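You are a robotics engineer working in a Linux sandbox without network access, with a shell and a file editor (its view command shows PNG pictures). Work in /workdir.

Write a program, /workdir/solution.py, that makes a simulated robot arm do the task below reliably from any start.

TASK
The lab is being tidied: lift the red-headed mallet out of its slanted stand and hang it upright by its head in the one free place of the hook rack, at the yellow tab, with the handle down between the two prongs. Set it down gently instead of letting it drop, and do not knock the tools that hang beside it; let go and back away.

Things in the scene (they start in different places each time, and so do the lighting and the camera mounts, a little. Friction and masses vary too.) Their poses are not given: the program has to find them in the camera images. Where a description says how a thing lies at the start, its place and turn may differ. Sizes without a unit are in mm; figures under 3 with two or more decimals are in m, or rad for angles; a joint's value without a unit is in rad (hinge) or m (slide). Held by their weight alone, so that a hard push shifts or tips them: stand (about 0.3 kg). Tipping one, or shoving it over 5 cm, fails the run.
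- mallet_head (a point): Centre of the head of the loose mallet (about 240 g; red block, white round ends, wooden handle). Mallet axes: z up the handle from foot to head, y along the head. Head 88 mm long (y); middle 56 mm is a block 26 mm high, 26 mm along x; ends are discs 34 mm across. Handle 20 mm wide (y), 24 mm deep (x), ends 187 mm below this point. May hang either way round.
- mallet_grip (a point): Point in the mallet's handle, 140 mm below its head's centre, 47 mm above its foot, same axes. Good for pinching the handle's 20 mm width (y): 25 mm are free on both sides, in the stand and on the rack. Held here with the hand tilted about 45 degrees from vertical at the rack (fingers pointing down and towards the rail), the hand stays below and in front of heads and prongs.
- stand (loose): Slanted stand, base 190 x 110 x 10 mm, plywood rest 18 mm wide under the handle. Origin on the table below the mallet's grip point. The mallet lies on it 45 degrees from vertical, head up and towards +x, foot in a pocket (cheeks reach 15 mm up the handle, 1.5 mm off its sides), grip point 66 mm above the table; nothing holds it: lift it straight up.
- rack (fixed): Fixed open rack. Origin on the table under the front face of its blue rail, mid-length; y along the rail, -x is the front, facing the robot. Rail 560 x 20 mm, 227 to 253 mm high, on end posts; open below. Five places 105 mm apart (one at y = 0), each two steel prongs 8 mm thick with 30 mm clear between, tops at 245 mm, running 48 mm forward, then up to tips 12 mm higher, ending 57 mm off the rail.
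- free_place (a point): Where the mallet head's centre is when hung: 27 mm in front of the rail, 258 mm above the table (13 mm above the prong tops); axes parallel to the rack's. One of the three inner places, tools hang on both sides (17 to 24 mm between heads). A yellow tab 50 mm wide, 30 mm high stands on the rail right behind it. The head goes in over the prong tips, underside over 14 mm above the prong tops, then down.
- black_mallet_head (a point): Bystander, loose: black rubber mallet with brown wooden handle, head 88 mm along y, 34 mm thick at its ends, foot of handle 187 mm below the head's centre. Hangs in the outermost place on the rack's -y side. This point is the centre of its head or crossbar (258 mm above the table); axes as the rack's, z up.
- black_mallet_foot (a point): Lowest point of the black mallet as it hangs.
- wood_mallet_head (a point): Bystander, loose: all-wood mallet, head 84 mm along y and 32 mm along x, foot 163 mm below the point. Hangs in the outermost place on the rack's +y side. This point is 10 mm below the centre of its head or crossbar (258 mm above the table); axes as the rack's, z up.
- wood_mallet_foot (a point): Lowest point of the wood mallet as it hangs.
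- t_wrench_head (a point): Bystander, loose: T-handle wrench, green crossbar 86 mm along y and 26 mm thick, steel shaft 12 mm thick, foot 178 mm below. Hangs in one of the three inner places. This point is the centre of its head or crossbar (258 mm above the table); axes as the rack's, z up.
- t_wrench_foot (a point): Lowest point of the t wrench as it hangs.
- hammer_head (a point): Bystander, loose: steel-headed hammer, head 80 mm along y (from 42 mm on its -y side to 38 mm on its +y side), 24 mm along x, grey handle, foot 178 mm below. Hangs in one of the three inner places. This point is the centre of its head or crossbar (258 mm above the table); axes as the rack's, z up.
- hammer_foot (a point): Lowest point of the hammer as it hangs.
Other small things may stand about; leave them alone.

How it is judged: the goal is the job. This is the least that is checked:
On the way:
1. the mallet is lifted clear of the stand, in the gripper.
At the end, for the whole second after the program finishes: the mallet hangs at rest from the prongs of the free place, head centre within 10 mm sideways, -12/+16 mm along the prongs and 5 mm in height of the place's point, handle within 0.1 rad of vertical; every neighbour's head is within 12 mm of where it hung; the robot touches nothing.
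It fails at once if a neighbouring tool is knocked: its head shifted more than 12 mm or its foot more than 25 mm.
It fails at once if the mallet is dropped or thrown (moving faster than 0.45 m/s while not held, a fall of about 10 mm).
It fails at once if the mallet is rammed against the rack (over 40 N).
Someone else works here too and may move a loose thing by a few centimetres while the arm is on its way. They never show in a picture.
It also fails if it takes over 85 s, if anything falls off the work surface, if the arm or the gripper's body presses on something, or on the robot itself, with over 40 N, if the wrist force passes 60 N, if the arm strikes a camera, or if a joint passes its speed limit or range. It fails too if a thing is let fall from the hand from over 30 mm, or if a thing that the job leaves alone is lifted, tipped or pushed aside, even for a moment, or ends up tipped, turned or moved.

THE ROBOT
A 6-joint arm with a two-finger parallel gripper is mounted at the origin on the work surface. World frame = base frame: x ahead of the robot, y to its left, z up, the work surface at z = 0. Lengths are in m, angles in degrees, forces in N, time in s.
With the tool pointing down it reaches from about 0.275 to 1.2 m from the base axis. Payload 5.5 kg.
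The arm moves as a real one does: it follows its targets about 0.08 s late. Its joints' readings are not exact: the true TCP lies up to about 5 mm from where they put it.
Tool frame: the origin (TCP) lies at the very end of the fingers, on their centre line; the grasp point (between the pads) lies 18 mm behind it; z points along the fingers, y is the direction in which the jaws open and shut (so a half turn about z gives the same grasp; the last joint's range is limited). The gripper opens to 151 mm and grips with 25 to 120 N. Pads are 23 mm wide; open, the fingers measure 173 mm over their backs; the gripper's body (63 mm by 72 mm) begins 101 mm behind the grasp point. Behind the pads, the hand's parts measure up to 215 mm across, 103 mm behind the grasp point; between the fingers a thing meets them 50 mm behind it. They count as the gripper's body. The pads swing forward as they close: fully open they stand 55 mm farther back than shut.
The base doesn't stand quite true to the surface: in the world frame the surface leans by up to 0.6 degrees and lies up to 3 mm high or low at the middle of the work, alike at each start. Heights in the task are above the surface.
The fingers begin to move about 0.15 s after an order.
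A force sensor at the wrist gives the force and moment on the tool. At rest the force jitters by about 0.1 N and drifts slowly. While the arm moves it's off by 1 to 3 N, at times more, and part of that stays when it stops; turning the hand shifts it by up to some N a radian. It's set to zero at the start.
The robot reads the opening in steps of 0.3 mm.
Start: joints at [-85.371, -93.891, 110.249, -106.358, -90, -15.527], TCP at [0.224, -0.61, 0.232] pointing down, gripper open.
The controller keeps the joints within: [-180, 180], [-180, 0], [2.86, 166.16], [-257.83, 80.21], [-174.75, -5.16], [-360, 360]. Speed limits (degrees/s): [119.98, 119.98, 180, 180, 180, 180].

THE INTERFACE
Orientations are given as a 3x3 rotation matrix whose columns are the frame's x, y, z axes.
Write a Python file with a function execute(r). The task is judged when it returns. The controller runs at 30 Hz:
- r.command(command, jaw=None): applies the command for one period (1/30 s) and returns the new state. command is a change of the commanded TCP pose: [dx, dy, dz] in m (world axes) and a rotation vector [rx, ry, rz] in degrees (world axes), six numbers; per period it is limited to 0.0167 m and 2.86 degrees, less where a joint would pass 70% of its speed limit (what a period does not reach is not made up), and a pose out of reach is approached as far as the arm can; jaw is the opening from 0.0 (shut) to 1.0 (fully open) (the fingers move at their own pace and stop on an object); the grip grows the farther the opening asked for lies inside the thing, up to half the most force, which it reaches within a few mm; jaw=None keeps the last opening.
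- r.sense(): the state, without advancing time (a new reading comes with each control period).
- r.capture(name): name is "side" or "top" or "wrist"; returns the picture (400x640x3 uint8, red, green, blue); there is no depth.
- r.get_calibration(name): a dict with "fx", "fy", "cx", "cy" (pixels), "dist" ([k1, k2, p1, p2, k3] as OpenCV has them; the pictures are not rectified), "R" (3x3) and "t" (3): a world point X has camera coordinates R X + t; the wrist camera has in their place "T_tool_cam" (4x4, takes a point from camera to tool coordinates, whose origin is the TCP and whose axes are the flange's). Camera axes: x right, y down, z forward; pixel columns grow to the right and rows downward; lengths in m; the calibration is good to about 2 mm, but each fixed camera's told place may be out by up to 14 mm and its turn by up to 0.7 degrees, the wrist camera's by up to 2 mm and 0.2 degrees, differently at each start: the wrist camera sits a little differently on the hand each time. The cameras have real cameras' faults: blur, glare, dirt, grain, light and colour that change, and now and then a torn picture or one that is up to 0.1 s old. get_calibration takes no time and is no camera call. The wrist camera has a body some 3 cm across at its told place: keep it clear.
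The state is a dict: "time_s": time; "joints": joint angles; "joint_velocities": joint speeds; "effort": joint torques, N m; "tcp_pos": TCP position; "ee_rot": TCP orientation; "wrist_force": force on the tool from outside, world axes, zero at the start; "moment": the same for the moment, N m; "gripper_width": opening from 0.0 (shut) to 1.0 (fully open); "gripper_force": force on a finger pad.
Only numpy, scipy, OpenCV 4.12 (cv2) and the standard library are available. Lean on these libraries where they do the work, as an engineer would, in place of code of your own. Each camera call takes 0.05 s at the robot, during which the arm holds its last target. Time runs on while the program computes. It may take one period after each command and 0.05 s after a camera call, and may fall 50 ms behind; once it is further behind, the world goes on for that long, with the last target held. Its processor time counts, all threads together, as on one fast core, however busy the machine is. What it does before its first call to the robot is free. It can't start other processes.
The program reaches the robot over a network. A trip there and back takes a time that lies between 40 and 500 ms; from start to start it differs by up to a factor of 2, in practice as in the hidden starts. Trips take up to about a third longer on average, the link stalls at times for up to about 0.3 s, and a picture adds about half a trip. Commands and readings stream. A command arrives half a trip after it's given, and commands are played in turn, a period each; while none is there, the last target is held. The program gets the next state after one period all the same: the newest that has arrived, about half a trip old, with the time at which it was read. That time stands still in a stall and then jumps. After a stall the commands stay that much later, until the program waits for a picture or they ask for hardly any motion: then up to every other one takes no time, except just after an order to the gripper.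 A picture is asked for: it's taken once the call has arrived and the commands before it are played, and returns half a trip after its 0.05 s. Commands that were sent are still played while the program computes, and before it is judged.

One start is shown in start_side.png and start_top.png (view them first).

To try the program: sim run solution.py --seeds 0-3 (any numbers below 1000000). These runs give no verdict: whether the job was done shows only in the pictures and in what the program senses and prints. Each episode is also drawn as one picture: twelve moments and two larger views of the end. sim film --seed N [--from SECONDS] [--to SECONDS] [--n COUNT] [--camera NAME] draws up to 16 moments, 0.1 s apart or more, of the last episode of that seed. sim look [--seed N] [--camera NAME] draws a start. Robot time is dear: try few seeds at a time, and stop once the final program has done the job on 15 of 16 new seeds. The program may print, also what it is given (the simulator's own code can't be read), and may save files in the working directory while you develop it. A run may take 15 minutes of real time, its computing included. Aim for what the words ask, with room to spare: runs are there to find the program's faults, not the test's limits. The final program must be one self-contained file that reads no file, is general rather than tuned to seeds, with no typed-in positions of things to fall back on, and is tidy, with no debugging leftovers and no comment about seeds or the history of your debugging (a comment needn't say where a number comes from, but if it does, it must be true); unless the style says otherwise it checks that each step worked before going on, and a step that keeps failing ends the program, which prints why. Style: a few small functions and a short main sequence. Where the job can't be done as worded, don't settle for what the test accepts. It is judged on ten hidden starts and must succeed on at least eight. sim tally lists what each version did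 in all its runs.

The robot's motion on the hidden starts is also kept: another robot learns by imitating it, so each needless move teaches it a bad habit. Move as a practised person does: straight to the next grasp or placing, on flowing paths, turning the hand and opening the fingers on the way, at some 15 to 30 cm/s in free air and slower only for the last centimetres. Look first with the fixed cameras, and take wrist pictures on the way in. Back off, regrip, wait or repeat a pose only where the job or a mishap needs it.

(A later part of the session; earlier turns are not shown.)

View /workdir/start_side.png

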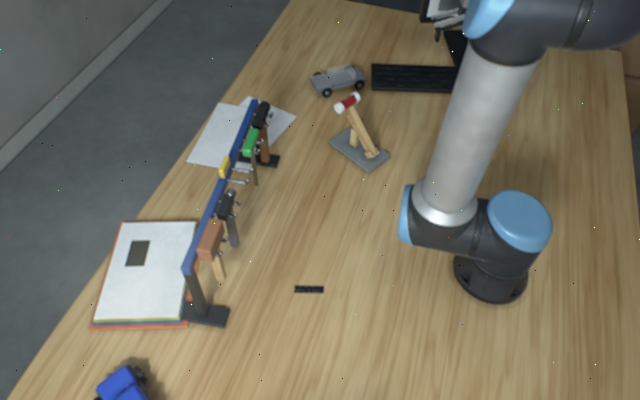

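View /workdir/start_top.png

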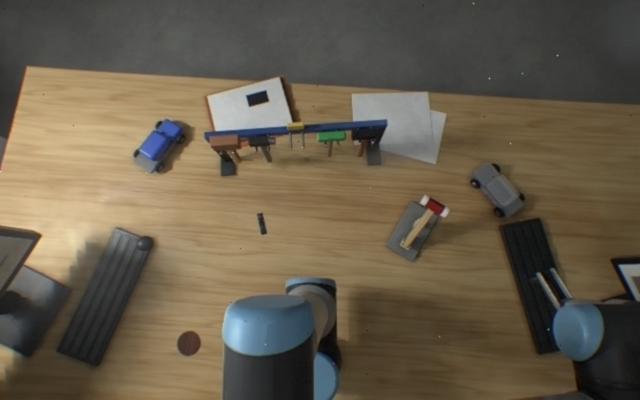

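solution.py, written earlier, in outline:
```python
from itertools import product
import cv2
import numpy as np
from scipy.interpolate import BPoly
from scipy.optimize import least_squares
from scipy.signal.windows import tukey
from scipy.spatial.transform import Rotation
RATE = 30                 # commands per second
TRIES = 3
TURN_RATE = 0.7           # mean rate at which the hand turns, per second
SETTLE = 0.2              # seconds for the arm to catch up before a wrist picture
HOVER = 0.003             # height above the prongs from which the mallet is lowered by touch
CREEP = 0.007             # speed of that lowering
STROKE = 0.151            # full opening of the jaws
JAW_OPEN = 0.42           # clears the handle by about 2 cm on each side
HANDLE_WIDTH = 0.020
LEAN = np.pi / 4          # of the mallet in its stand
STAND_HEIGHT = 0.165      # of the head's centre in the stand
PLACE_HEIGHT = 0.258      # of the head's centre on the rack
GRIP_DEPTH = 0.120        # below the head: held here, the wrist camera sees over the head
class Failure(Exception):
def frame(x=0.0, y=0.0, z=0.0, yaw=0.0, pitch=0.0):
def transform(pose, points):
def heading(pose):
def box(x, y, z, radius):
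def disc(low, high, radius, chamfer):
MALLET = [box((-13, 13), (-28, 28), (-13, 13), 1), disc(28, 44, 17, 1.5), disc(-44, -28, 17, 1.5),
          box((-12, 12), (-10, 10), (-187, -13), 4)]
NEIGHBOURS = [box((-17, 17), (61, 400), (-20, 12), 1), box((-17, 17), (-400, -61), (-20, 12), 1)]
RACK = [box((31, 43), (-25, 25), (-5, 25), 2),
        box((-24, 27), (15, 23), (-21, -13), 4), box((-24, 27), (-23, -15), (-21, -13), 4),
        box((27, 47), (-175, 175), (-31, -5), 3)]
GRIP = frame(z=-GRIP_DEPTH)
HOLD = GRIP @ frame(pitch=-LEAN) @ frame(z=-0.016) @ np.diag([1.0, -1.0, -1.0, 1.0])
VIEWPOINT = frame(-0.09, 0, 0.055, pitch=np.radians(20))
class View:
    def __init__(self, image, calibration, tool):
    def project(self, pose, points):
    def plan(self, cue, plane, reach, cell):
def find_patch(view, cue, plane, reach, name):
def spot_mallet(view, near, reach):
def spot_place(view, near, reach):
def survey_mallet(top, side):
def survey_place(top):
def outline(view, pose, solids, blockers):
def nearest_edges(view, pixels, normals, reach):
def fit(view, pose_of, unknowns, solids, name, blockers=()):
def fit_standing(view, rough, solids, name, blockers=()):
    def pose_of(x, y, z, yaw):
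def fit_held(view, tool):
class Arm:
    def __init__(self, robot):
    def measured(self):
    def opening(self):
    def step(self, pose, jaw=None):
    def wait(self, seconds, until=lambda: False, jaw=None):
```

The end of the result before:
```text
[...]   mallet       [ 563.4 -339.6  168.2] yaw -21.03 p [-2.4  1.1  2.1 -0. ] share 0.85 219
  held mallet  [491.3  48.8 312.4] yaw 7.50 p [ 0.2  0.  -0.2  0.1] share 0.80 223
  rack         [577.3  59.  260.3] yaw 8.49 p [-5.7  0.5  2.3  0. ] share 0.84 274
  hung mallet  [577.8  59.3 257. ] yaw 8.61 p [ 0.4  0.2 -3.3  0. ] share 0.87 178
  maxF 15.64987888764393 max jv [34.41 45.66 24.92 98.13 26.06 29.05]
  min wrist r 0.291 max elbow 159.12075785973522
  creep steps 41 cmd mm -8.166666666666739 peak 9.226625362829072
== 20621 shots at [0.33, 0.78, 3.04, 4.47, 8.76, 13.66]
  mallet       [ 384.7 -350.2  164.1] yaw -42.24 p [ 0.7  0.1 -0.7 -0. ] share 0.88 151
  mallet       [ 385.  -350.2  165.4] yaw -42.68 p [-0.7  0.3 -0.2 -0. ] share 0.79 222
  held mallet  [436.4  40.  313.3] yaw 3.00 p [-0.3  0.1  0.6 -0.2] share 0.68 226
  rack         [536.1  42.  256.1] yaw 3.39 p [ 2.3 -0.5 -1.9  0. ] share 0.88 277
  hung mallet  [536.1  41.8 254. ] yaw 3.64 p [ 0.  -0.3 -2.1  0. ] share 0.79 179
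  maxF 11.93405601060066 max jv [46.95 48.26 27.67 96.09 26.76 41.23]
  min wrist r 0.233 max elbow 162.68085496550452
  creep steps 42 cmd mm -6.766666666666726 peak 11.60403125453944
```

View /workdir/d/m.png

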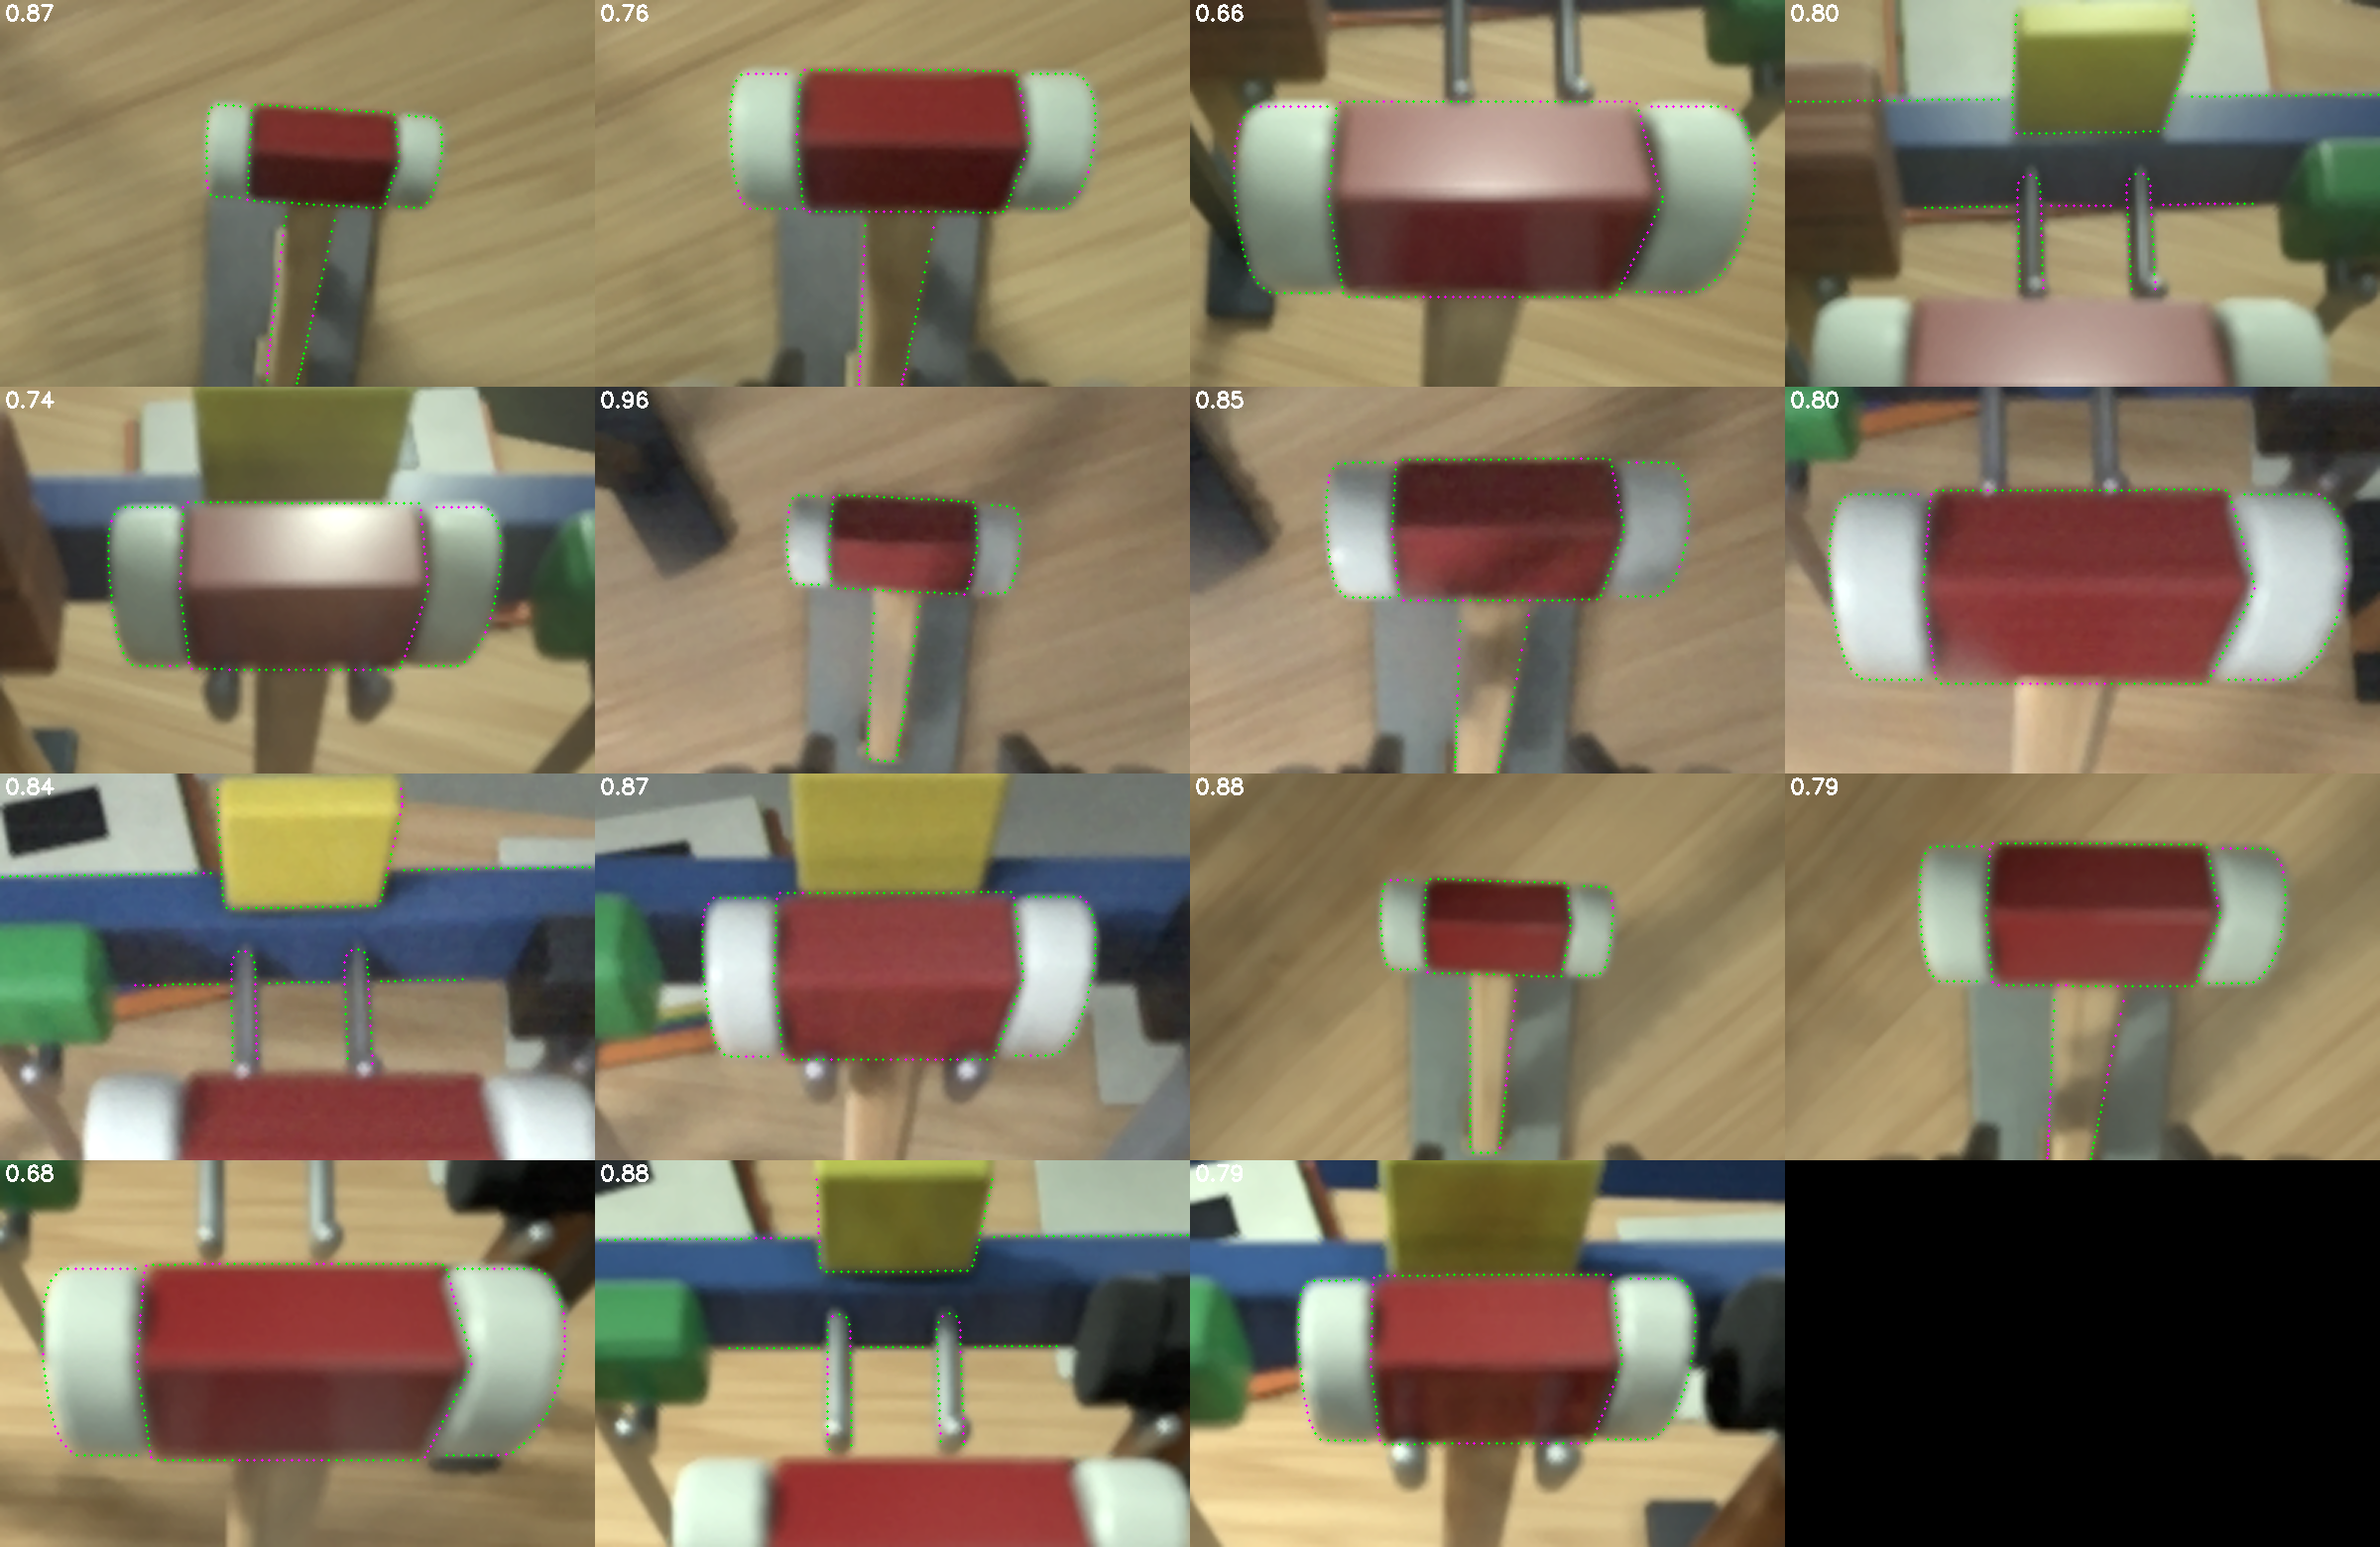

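```bash
cd /workdir; python3 - <<'E'
import pickle,numpy as np
np.set_printoptions(suppress=True,precision=1,linewidth=200)
for k in ('23934','35271'):
    shots,log,fits,mark=pickle.load(open('d/r_%s.pkl'%k,'rb')); i=shots[3][4]; print(k)
    for c,j,st in log[i+12:i+66:2]: print('%.2f'%st['time_s'],st['tcp_pos']*1e3,st['wrist_force'],'%.1f %.1f'%(st['gripper_width']*151,st['gripper_force']),j)
    print([(l[2]['time_s'],l[2]['wrist_force']) for l in log if np.linalg.norm(l[2]['wrist_force'])>9])
E
mkdir -p d/top d/side; for s in $(seq 100 159); do for c in top side; do f=$(sim look --seed $s --camera $c | awk '{print $2}'); mv $f d/$c/$s.png; done; done; ls d/top | wc -l
```

```text
23934
4.47 [ 484.5 -309.5  104.6] [-0.6 -0.3  1.1] 63.5 0.0 None
4.51 [ 484.5 -309.5  101. ] [-0.9 -0.5  1.2] 63.5 0.0 None
4.61 [ 484.3 -309.3   87.9] [-0.8 -0.2  0.2] 63.5 0.0 None
4.67 [ 484.2 -309.2   80.3] [-0.8 -0.4 -0.1] 63.5 0.0 0.0
4.73 [ 484.1 -309.    73.3] [-1.   0.3 -1. ] 63.5 0.0 0.0
4.81 [ 483.9 -308.9   68.8] [-0.6  0.  -1. ] 63.5 0.0 0.0
4.87 [ 484.  -308.9   67.5] [-0.7  0.2 -0.5] 63.5 0.0 0.0
4.94 [ 484.1 -309.    67.2] [-0.8 -0.   0.1] 63.5 0.0 0.0
4.98 [ 484.1 -309.1   67.3] [-0.8  0.  -0.2] 62.8 0.0 0.0
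5.08 [ 484.2 -309.2   67.3] [-0.7  0.  -0.2] 49.0 0.0 0.0
5.14 [ 484.2 -309.2   67.3] [-0.9  0.2 -0.1] 38.4 0.0 0.0
5.21 [ 484.2 -309.2   67.3] [-0.8  0.1 -0.1] 27.7 0.0 0.0
5.28 [ 484.2 -309.3   67.5] [-2.3  2.2 15.3] 18.2 56.0 0.0
5.33 [ 484.5 -309.5   67.8] [-1.4  0.5  5.6] 17.9 60.3 None
5.41 [ 484.5 -309.5   67.8] [-1.5  0.8  5.6] 17.9 60.3 None
5.47 [ 484.5 -309.5   67.8] [-1.3  0.8  5.6] 17.9 60.3 None
5.53 [ 484.5 -309.5   67.8] [ 0.4 -1.   0.4] 17.9 59.8 None
5.61 [ 484.1 -309.1   68.4] [-0.9 -0.  -3.3] 17.9 59.8 None
5.67 [ 483.8 -308.8   71.2] [-0.4  0.3 -3.5] 17.9 59.8 None
5.74 [ 483.7 -308.6   77.3] [-1.   0.1 -3.8] 17.9 59.8 None
5.78 [ 483.7 -308.4   81.7] [-1.2 -0.5 -3.8] 17.9 59.8 None
5.88 [ 483.3 -307.3  100.4] [ 0.  -0.5 -3.7] 17.9 59.8 None
5.94 [ 482.6 -304.8  116.2] [-0.4 -0.5 -2.4] 17.9 59.8 None
6.01 [ 481.3 -299.7  132.8] [-0.2 -1.3 -1.8] 17.9 59.8 None
6.08 [ 479.2 -291.7  148. ] [-0.7 -1.3 -0.2] 17.9 59.8 None
6.14 [ 476.5 -281.   160.6] [-0.1 -0.6 -0.9] 17.9 59.8 None
6.21 [ 473.5 -268.3  170.4] [-1.1 -0.4 -0.2] 17.9 59.8 None
[(5.275, array([-2.3,  2.2, 15.3])), (10.85, array([-3. , -0.3,  8.6])), (10.8917, array([-3.4, -0. ,  9.2])), (10.925, array([-3.1, -0.3,  9.1])), (10.9667, array([-2.9, -0.2,  8.8])), (10.9917, array([-3.1, -0. ,  8.9]))]
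35271
4.40 [ 335.8 -276.3  106. ] [0.1 0.8 1.6] 63.5 0.0 None
4.47 [ 336.  -276.3  100.5] [0.4 0.7 1. ] 63.5 0.0 None
4.53 [ 336.  -276.2   92.5] [0.7 0.8 0.7] 63.5 0.0 None
4.60 [ 336.  -276.    83.5] [0.9 0.4 0.2] 63.5 0.0 0.0
4.67 [ 335.9 -275.8   75.4] [ 0.7  0.3 -1.3] 63.5 0.0 0.0
4.73 [ 335.8 -275.6   69.5] [ 0.6  0.7 -1. ] 63.5 0.0 0.0
4.81 [ 335.8 -275.5   66.2] [ 0.4  0.8 -0.7] 63.5 0.0 0.0
4.86 [ 335.8 -275.6   65.6] [ 0.5  0.9 -0.1] 63.5 0.0 0.0
4.92 [ 335.9 -275.7   65.4] [0.4 0.7 0.2] 63.5 0.0 0.0
5.01 [ 335.9 -275.8   65.5] [0.4 0.7 0. ] 55.8 0.0 0.0
5.08 [ 336.  -275.8   65.5] [0.5 0.7 0.1] 45.1 0.0 0.0
5.14 [ 336.  -275.8   65.5] [0.5 0.5 0.2] 34.5 0.0 0.0
5.20 [ 336.  -275.8   65.5] [0.5 0.6 0.1] 25.2 0.0 0.0
5.27 [ 336.2 -276.4   66.1] [0.4 0.7 6.5] 17.9 60.2 0.0
5.34 [ 336.2 -276.4   66.1] [-0.   1.   7.4] 17.9 60.2 None
5.41 [ 336.2 -276.4   66.1] [-0.1  0.8  7.4] 17.9 60.2 None
5.44 [ 336.2 -276.4   66.1] [0.  0.9 7.5] 17.9 60.2 None
5.53 [ 336.2 -276.4   66.1] [0.2 0.6 7. ] 17.9 60.3 None
5.61 [ 336.1 -276.2   66.2] [ 0.8 -0.1 -1.5] 17.9 59.6 None
5.67 [ 335.8 -275.6   67.4] [ 0.3  0.6 -4.7] 17.9 59.8 None
5.74 [ 335.6 -275.3   71.3] [-0.1  0.4 -5.1] 17.9 59.8 None
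5.80 [ 335.6 -275.1   77.7] [ 0.5  0.4 -4.9] 17.9 59.8 None
5.86 [ 335.7 -274.6   86.9] [ 0.2 -0.7 -4.6] 17.9 59.9 None
5.92 [ 336.1 -272.8  100.6] [-0.4 -0.2 -4.8] 17.9 59.9 None
6.00 [ 337.2 -267.7  118.5] [-0.6 -2.2 -2.3] 17.9 59.9 None
6.05 [ 338.4 -261.9  130.4] [ 0.7 -1.6 -1.3] 17.9 59.9 None
6.13 [ 341.1 -248.1  147.7] [ 0.9 -0.1 -1.7] 17.9 59.9 None
[(5.2333, array([-1.5, -0.3,  9.5])), (11.1083, array([-2.6, -0.2,  9.4])), (11.1417, array([-2.3, -0.1, 10.3])), (11.1667, array([-2.3, -0.4, 11.2])), (11.2, array([-2.8, -0.3, 11.6])), (11.2417, array([-3.1, -0.2, 11.5])), (11.275, array([-3.2, -0.3, 11.5]))]
60
```

```bash
cd /workdir; cat > t5.py <<'E'
import solution as S,pickle,cv2,numpy as np
sh=pickle.load(open('d/r_23934.pkl','rb'))[0]
sift=cv2.SIFT_create(contrastThreshold=.01); cl=cv2.createCLAHE(3)
def feat(im): return sift.detectAndCompute(cl.apply(cv2.cvtColor(im,cv2.COLOR_RGB2GRAY)),None)
ref=[feat(sh[i][1]) for i in (0,1)]
tiles=[];out=[]
for s in range(100,160):
    V=[]
    for i,c in enumerate(('top','side')):
        im=cv2.imread(f'd/{c}/{s}.png')[...,::-1].copy(); k,d=feat(im)
        m=[a for a,b in cv2.BFMatcher().knnMatch(d,ref[i][1],2) if a.distance<.8*b.distance]
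        H,inl=cv2.estimateAffinePartial2D(np.float32([k[a.queryIdx].pt for a in m]),np.float32([ref[i][0][a.trainIdx].pt for a in m]),ransacReprojThreshold=3)
        V.append(S.View(cv2.warpAffine(im,H,(640,400)),sh[i][2],None))
    try: M=S.survey_mallet(*V);P=S.survey_place(V[0])
    except S.Failure as e: print(s,e);continue
    w=S.transform(P,[-.27,0,0]); out.append((s,*M[:2,3],np.degrees(S.heading(M)),*P[:2,3],np.degrees(S.heading(P)),np.hypot(*w[:2]),S.transform(np.linalg.inv(P),M[:3,3])[0]))
    o=V[0].rgb[...,::-1].astype(np.uint8).copy()
    for T,pts in((M,[(0,0,0),(0,0,-.187)]),(P,[(0,-.1,0),(0,.1,0)]),(P,[(-.06,0,0),(.027,0,0)])):
        q=V[0].project(T,pts).round().astype(int); cv2.line(o,tuple(q[0]),tuple(q[1]),(255,0,255))
    tiles.append(o[110:280,170:490])
np.set_printoptions(suppress=True,precision=3,linewidth=200);out=np.array(out)
print(out.min(0),out.max(0),sep='\n');print(out[out[:,7].argsort()[:6]]);print(out[out[:,8].argsort()[-4:]])
tiles+=[tiles[0]*0]*(-len(tiles)%6);cv2.imwrite('d/m.png',np.vstack([np.hstack(tiles[i:i+6]) for i in range(0,len(tiles),6)]))
E
python3 t5.py
```

View /workdir/d/m.png

```text
127 the mallet's head is not in the picture
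135 the mallet's head is not in the picture
140 the mallet's head is not in the picture
[100.      0.41   -0.396 -40.11    0.497  -0.058   1.5     0.247  -0.796]
[159.      0.68    0.318  21.608   1.027   0.847  27.      1.099   0.182]
[[111.      0.533  -0.37   -3.185   0.497   0.139  12.      0.247  -0.07 ]
 [149.      0.467  -0.292  -7.393   0.514   0.152  13.5     0.267  -0.149]
 [102.      0.669   0.296  20.302   0.511   0.169   6.      0.28    0.171]
 [126.      0.482  -0.364  -7.624   0.524   0.169  16.5     0.281  -0.192]
 [136.      0.508  -0.297 -19.81    0.503   0.189   7.5     0.281  -0.059]
 [113.      0.68    0.268  21.608   0.547   0.018  12.      0.285   0.182]]
[[139.      0.673   0.285  21.173   0.584   0.102   3.      0.326   0.099]
 [112.      0.661   0.318  19.101   0.514   0.275   3.      0.358   0.149]
 [102.      0.669   0.296  20.302   0.511   0.169   6.      0.28    0.171]
 [113.      0.68    0.268  21.608   0.547   0.018  12.      0.285   0.182]]
```

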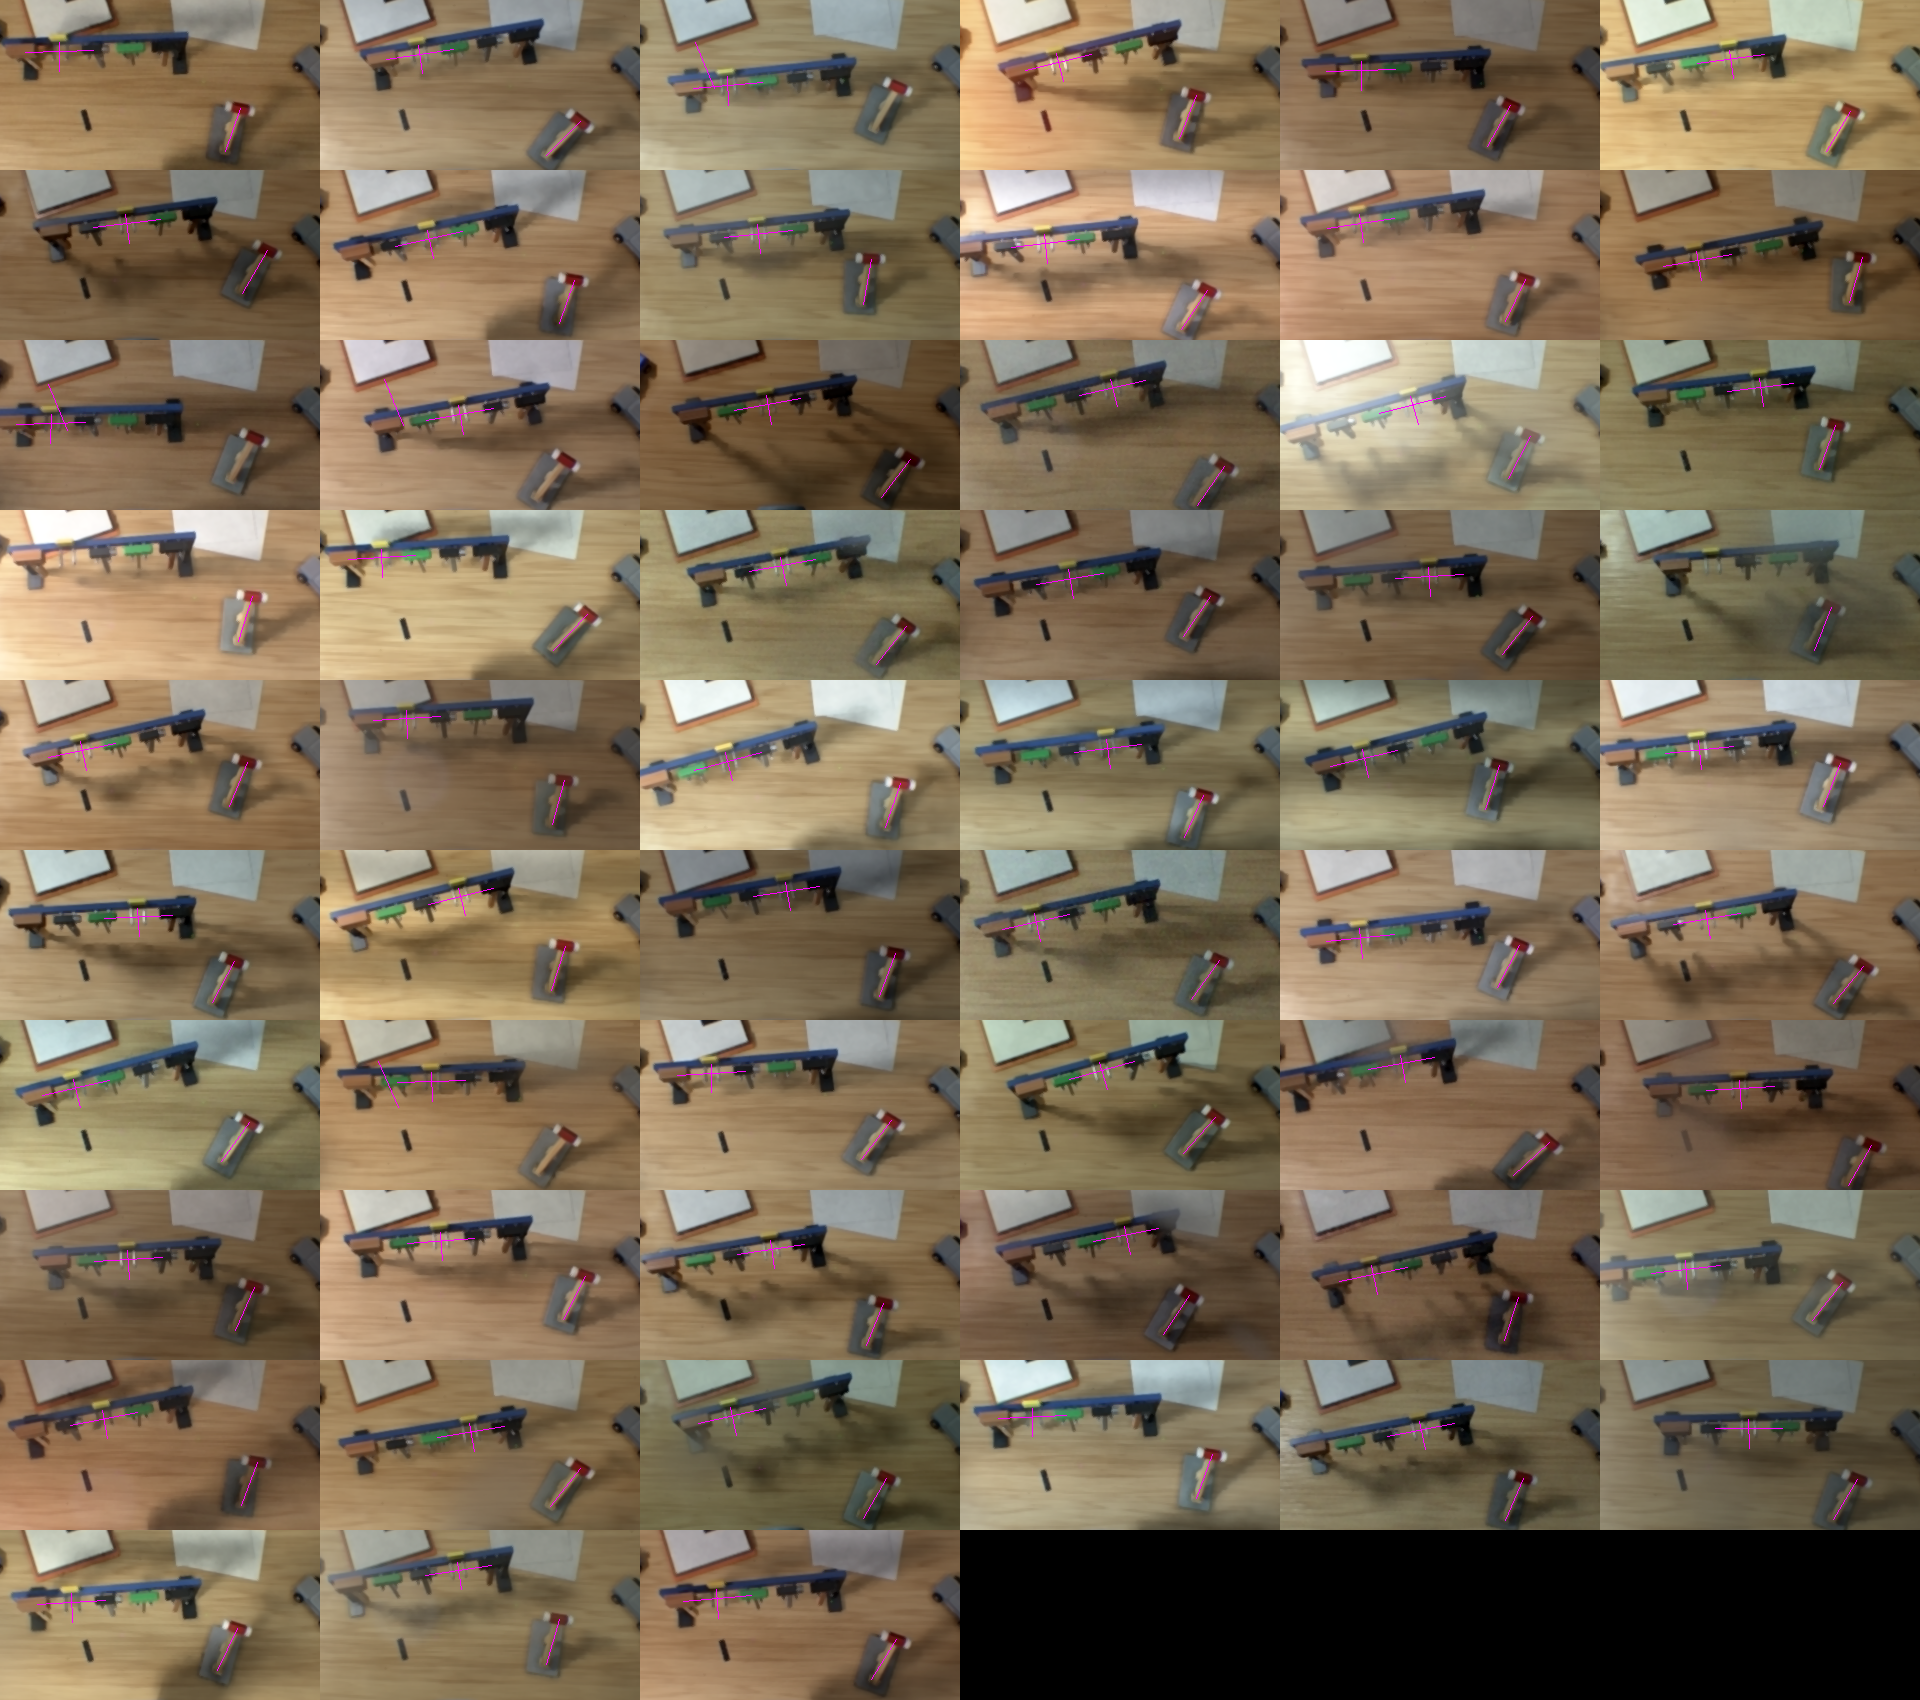

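```bash
cd /workdir; python3 - <<'E'
import cv2,numpy as np,solution as S,pickle
sh=pickle.load(open('d/r_23934.pkl','rb'))[0]
rows=[]
for s in (102,112,127,135,140,118,123):
    r=[]
    for i,c in enumerate(('top','side')):
        im=cv2.imread(f'd/{c}/{s}.png'); V=S.View(im[...,::-1].copy(),sh[i][2],None)
        r+=[im,np.uint8(np.clip(np.dstack([V.blue,V.yellow,V.red])*1200,0,255))]
    rows.append(cv2.resize(np.hstack(r),None,fx=.75,fy=.75,interpolation=cv2.INTER_AREA))
cv2.imwrite('d/m.png',np.vstack(rows))
E
```

View /workdir/d/m.png

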